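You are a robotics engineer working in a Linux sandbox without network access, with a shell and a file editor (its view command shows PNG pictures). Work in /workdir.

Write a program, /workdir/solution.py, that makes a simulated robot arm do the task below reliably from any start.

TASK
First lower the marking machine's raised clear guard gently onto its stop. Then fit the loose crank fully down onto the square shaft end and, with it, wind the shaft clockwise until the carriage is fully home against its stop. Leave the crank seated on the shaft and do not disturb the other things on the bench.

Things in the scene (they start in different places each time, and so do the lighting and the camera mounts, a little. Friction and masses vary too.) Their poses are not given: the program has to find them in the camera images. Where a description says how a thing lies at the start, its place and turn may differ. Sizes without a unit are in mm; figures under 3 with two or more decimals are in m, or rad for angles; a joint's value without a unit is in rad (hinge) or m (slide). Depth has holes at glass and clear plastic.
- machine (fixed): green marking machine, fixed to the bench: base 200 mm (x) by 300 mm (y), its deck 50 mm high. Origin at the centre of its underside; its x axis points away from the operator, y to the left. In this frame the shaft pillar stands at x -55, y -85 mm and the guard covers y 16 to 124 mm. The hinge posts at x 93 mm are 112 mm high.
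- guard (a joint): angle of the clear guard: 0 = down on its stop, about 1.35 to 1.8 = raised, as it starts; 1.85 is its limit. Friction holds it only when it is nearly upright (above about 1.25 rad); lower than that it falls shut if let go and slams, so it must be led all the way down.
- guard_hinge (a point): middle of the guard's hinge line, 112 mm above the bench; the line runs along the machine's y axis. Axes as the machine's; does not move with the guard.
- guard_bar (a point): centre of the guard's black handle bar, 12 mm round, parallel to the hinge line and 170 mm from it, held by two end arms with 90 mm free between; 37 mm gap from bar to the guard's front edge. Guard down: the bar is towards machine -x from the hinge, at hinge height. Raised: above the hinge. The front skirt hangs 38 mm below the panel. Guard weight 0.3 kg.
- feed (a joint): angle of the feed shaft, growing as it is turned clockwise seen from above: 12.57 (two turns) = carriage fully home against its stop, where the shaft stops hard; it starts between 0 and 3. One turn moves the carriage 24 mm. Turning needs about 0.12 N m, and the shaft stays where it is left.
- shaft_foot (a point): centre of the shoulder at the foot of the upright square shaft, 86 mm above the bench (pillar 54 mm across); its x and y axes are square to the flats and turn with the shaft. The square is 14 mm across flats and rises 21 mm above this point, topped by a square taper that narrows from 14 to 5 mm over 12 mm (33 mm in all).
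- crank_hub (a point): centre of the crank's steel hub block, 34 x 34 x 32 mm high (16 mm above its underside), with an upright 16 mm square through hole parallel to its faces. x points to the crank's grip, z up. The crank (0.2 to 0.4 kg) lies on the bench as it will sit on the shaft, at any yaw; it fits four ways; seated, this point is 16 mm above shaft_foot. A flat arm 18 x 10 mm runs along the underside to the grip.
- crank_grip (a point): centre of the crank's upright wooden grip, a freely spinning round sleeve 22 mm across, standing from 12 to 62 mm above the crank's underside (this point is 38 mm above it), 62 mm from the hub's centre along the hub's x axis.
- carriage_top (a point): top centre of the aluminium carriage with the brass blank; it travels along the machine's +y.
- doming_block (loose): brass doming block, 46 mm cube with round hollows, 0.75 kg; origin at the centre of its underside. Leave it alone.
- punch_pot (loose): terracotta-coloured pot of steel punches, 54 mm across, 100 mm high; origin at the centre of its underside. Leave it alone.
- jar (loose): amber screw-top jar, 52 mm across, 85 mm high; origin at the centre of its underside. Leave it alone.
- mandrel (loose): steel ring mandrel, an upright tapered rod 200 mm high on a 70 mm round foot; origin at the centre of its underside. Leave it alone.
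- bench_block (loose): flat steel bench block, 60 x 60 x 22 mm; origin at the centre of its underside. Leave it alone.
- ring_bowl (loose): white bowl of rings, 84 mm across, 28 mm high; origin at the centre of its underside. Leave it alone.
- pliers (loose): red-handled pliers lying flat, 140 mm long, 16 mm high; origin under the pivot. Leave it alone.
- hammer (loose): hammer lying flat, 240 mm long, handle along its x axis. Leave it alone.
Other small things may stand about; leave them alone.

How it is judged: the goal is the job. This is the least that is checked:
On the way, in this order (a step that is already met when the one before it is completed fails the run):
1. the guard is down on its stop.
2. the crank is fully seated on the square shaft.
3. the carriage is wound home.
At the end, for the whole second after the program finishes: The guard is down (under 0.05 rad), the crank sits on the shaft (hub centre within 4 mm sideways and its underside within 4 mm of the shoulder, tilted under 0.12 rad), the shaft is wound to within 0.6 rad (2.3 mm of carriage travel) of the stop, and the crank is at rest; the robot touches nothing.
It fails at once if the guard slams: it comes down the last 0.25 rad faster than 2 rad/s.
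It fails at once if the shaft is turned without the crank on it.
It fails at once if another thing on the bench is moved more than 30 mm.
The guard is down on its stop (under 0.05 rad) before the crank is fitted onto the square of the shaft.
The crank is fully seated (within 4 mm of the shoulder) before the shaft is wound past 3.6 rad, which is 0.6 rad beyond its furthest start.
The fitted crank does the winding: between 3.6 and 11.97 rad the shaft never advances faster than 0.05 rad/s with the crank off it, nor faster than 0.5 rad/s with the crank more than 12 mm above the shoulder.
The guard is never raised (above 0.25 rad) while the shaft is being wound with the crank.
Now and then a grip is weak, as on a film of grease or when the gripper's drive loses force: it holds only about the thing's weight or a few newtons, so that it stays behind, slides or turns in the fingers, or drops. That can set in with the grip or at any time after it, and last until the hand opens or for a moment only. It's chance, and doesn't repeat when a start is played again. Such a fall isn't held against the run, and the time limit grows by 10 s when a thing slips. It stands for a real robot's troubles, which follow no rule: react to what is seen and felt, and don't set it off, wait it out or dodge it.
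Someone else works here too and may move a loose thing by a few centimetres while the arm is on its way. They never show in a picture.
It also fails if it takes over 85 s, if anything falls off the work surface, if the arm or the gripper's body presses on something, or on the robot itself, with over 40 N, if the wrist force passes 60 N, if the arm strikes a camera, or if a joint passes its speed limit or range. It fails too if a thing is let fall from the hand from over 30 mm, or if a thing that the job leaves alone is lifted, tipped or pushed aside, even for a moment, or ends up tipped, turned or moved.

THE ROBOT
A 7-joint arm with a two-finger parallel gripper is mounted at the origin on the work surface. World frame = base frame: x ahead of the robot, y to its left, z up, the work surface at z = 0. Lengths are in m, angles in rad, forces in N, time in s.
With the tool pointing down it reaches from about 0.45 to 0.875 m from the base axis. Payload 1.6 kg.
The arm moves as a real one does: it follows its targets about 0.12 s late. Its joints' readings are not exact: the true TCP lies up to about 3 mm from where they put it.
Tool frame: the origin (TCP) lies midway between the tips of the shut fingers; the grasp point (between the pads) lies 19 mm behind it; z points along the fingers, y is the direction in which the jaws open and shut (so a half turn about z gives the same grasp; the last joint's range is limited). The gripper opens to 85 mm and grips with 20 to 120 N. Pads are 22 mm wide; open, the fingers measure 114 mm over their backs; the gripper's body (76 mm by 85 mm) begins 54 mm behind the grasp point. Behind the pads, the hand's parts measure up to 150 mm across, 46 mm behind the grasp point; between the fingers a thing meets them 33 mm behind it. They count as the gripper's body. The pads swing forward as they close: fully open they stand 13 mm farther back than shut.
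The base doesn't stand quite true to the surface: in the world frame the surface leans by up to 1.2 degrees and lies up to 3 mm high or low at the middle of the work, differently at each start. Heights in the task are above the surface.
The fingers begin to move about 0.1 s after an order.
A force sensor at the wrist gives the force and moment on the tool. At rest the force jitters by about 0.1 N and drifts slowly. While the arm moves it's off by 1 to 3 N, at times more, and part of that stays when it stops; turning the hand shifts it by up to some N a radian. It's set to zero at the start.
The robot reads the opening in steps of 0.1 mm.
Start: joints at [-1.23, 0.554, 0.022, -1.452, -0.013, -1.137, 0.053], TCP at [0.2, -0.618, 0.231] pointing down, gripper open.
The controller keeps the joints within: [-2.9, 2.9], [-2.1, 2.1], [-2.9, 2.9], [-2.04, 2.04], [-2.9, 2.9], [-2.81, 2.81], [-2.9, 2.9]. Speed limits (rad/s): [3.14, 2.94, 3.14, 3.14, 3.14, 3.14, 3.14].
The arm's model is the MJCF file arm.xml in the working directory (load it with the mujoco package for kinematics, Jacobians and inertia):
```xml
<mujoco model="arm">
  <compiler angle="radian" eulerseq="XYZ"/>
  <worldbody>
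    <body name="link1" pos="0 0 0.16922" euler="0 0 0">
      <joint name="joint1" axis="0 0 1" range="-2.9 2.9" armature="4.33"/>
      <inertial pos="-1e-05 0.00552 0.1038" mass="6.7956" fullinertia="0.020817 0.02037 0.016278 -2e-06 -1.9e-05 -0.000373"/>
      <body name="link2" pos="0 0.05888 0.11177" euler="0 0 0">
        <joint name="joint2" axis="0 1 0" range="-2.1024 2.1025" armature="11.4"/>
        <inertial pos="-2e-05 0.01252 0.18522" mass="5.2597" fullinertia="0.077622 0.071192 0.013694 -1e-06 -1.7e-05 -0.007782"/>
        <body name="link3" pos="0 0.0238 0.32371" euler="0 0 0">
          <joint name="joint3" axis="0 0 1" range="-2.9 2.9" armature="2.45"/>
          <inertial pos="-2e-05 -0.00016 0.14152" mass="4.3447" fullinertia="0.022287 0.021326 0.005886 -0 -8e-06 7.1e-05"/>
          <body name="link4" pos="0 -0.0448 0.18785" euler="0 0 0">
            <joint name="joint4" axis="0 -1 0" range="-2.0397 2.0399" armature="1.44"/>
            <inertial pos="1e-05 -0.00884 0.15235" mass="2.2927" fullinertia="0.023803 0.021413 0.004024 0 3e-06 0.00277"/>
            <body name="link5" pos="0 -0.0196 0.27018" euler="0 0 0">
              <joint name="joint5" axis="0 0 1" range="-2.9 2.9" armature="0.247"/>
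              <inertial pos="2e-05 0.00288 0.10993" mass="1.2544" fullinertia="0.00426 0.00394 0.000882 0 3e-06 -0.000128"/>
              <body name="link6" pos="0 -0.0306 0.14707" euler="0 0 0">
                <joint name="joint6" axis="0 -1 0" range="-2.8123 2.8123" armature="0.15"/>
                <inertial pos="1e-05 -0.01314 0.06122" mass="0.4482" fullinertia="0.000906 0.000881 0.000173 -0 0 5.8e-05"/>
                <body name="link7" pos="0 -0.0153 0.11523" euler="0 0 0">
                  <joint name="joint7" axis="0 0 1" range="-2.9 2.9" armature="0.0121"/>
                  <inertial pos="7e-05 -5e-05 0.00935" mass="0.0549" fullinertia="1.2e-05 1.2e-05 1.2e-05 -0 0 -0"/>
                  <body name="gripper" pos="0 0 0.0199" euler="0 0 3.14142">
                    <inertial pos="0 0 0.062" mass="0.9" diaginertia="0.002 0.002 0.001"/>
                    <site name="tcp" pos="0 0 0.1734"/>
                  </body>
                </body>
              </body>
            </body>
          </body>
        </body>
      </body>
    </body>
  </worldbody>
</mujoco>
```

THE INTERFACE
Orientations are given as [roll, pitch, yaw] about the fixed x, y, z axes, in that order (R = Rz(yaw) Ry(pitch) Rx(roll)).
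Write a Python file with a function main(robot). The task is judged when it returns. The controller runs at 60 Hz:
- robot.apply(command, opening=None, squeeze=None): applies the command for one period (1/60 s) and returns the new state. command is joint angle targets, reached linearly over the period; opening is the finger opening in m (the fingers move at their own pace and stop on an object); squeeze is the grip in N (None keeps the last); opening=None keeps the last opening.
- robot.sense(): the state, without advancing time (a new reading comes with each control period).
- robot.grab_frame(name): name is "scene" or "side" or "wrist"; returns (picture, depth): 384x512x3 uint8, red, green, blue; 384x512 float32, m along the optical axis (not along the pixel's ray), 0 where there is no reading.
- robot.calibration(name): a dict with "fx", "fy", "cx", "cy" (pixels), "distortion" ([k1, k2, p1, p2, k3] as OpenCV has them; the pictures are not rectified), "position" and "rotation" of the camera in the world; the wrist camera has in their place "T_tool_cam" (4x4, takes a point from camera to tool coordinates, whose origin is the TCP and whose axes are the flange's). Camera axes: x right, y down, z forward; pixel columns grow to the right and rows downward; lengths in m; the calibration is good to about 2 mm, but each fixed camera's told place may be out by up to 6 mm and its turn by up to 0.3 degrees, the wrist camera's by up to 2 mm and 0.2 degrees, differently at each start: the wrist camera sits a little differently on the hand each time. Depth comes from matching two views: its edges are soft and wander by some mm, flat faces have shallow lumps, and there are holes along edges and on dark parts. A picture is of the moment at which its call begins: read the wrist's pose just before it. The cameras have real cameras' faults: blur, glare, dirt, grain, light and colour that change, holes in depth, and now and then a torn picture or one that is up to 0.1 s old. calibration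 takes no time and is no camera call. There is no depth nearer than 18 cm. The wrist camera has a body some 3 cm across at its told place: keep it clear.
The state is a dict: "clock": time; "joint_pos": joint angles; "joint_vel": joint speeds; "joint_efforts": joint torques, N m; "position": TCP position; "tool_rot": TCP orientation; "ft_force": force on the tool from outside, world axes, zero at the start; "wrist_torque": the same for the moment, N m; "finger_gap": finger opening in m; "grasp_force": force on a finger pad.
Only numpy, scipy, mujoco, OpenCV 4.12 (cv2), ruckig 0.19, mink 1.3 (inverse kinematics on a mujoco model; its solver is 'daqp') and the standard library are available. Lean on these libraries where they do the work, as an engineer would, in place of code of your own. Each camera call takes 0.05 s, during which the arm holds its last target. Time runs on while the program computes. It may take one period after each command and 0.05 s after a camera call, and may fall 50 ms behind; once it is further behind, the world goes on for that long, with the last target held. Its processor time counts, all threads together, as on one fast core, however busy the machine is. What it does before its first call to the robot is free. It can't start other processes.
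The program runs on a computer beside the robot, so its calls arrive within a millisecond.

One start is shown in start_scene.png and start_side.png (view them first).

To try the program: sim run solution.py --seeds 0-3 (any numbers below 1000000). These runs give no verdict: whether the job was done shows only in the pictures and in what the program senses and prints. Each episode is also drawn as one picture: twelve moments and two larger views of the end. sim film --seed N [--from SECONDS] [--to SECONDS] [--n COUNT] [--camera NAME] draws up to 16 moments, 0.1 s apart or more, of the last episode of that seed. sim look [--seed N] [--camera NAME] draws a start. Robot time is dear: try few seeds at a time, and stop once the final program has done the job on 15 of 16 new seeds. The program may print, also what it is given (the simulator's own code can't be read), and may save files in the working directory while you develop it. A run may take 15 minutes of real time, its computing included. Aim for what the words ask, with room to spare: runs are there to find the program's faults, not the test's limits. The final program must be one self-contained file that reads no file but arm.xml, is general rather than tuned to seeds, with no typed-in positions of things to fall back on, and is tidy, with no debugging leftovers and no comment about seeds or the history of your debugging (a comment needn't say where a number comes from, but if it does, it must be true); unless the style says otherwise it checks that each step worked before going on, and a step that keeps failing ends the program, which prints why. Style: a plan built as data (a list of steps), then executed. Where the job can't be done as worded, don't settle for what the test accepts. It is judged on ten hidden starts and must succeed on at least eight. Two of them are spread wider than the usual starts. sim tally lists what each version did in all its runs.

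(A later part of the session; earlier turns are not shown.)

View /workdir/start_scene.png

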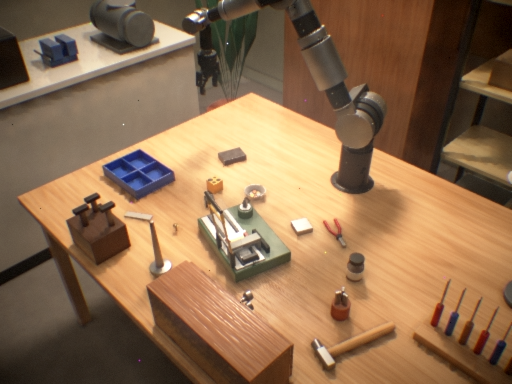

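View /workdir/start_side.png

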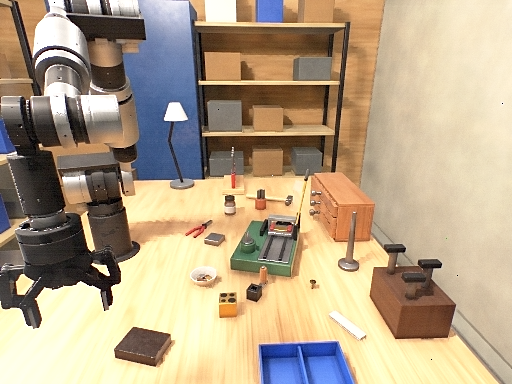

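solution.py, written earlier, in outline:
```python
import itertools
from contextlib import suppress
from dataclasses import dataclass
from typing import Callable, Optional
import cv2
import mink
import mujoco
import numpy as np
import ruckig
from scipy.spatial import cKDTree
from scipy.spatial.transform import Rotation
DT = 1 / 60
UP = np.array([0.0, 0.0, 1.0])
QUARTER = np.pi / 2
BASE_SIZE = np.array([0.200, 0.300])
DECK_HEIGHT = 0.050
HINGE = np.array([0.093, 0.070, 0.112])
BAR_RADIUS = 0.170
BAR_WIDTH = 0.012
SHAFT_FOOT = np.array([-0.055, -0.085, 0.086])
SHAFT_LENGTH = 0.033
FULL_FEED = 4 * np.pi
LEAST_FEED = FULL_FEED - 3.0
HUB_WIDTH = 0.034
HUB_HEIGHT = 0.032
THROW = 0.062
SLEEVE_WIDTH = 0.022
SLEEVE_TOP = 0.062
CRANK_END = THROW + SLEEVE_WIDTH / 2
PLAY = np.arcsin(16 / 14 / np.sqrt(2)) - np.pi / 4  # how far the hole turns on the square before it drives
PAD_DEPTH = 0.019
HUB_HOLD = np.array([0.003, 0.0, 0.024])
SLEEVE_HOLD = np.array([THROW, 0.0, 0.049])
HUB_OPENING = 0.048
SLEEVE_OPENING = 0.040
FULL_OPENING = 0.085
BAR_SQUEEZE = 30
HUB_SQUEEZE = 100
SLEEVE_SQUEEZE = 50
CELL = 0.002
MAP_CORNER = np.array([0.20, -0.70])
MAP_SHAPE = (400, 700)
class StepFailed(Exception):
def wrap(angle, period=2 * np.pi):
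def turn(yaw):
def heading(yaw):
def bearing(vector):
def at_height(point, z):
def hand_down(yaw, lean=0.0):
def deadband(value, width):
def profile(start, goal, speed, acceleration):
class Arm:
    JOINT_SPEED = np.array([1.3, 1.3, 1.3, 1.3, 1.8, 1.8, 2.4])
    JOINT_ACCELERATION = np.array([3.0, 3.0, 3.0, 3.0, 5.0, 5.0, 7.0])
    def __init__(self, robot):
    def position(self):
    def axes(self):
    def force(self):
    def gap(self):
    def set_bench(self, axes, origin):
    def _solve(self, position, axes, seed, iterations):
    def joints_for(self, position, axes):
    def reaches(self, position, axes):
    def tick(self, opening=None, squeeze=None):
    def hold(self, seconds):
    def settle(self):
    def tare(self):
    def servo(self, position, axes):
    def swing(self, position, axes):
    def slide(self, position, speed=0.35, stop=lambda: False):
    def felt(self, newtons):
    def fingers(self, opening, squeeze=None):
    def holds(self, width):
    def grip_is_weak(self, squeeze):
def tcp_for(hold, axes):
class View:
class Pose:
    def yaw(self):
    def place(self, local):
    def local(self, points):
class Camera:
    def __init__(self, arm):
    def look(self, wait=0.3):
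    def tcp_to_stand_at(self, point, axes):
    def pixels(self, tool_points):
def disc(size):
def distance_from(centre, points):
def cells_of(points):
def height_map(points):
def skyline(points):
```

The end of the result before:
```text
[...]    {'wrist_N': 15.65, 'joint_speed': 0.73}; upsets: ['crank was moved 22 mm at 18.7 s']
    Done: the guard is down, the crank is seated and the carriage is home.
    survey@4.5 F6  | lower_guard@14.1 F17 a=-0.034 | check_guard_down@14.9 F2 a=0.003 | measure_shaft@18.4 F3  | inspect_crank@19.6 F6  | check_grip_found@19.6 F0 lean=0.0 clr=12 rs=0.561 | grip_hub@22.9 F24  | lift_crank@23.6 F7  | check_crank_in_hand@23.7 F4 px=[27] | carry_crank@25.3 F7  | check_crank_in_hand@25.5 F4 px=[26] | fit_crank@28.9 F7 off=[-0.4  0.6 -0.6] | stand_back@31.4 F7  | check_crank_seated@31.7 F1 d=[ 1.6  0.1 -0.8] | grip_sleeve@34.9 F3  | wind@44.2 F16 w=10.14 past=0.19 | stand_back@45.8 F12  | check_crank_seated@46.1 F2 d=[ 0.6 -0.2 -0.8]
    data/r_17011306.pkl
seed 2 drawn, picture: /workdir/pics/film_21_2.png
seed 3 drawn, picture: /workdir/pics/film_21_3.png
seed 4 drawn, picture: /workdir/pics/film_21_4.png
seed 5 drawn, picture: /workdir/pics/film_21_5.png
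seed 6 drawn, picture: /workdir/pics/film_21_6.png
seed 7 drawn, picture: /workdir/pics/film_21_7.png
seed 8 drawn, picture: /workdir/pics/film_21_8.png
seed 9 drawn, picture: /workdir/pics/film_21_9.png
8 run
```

```bash
cd /workdir; cat > off.py <<'E'
from solution import *
import pickle,glob
np.set_printoptions(precision=1,suppress=True,linewidth=200)
def load(n): return pickle.load(open('data/r_%s.pkl'%n,'rb'))
def P_of(sh,I):
    t,s,im,de,R,o,m,lean=sh; de=cv2.medianBlur(de,3); ok=(de>0)&(cv2.morphologyEx(de,cv2.MORPH_GRADIENT,disc(3))<.015)
    P=((I['rays'][ok]*de[ok,None])@I['Rm'].T+m)@Rotation.from_euler('xyz',s['tool_rot']).as_matrix().T+s['position'];return (P-o)@R
E
python3 - <<'E'
from off import *
for n in (16939174,16937959,16951678,16992945,17014410,17035906,17011306,16633084):
    shots,log,I=load(n)
    for sh in shots:
        if sh[0]=='inspect_crank':
            P=P_of(sh,I);c=locate_crank(P,None);N=c.local(apart_from(c,skyline(P)));k=(abs(N[:,0]-.02)<.08)&(abs(N[:,1])<.05)
            print(n,c.origin*1e3,round(c.yaw,2),k.sum(),(N[k]*1e3)[:4].round().tolist(), (find_sleeve(P[distance_from(c.place(SLEEVE_HOLD),P)<.022],c.origin)-c.origin)[2]*1e3)
E
```

```text
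16939174 [ 512.9 -320.7    0.6] -1.52 1 [[3.0, 3.0, 16.0]] 63.231499669290784
16939174 [ 352.9 -441.4    1.2] 0.64 7 [[-60.0, 42.0, 27.0], [-58.0, 45.0, 27.0], [-55.0, 48.0, 27.0], [-57.0, 39.0, 25.0]] 62.5736413935392
16939174 [ 445.7 -540.3    1.1] 3.07 63 [[-7.0, 3.0, 10.0], [-50.0, 48.0, 45.0], [-49.0, 44.0, 44.0], [-49.0, 40.0, 44.0]] 62.922882868295034
16939174 [ 393.2 -465.7    1.1] 1.41 2 [[-7.0, 4.0, 19.0], [3.0, -6.0, 22.0]] 62.58852490748336
16937959 [ 550.5 -238.8    1.6] -0.52 1 [[-7.0, -1.0, 10.0]] 63.03329102216926
16937959 [ 629.  -413.3    2.4] 2.65 2 [[-55.0, -49.0, 7.0], [-60.0, -47.0, 9.0]] 62.55290170256053
16951678 [484.7 293.1  -0.5] 0.06 1 [[3.0, 3.0, 9.0]] 62.721388656623965
16951678 [399.3 474.5  -0.7] -1.67 8 [[3.0, -7.0, 19.0], [-57.0, 31.0, 19.0], [-53.0, 35.0, 12.0], [-57.0, 35.0, 21.0]] 62.841279222880935
16951678 [484.7 463.3  -0.9] -1.54 13 [[-56.0, 25.0, 16.0], [-60.0, 25.0, 22.0], [-56.0, 29.0, 16.0], [-60.0, 29.0, 23.0]] 62.86274928199953
16992945 [474.  373.1  -0.5] 1.15 2 [[5.0, 5.0, 22.0], [5.0, -4.0, 12.0]] 62.307841039884416
16992945 [705.2 255.6  -1. ] -3.06 13 [[-51.0, 48.0, 38.0], [-51.0, 44.0, 46.0], [-55.0, 48.0, 138.0], [-55.0, 44.0, 141.0]] 62.7751622995499
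17014410 [401.1 317.8  -0.7] -1.94 10 [[98.0, -49.0, 7.0], [96.0, -46.0, 15.0], [93.0, -47.0, 13.0], [99.0, -40.0, 16.0]] 62.934824616634714
17014410 [317.4 401.   -0.6] 1.17 0 [] 63.072333511530964
17035906 [401.  321.6  -0. ] 0.79 1 [[4.0, 5.0, 12.0]] 63.17324723351517
17035906 [372.7 510.    0.6] -2.11 18 [[-50.0, -45.0, 28.0], [-53.0, -47.0, 29.0], [-57.0, -49.0, 30.0], [-49.0, -39.0, 28.0]] 62.449994922825795
17035906 [ 328.5 -443.4    0.3] -0.26 51 [[-58.0, -49.0, 27.0], [-59.0, -45.0, 26.0], [-60.0, -41.0, 26.0], [-54.0, -48.0, 27.0]] 62.88200074244618
17011306 [ 458.7 -299.1    1.1] 1.21 36 [[-59.0, -15.0, 85.0], [-56.0, -14.0, 35.0], [-58.0, -19.0, 85.0], [-54.0, -17.0, 85.0]] 63.036607034046675
16633084 [ 481.8 -310.1    1.9] -1.28 0 [] 63.30928816537354
16633084 [ 481.9 -309.9    1.9] -1.28 0 [] 63.2070068643102
```

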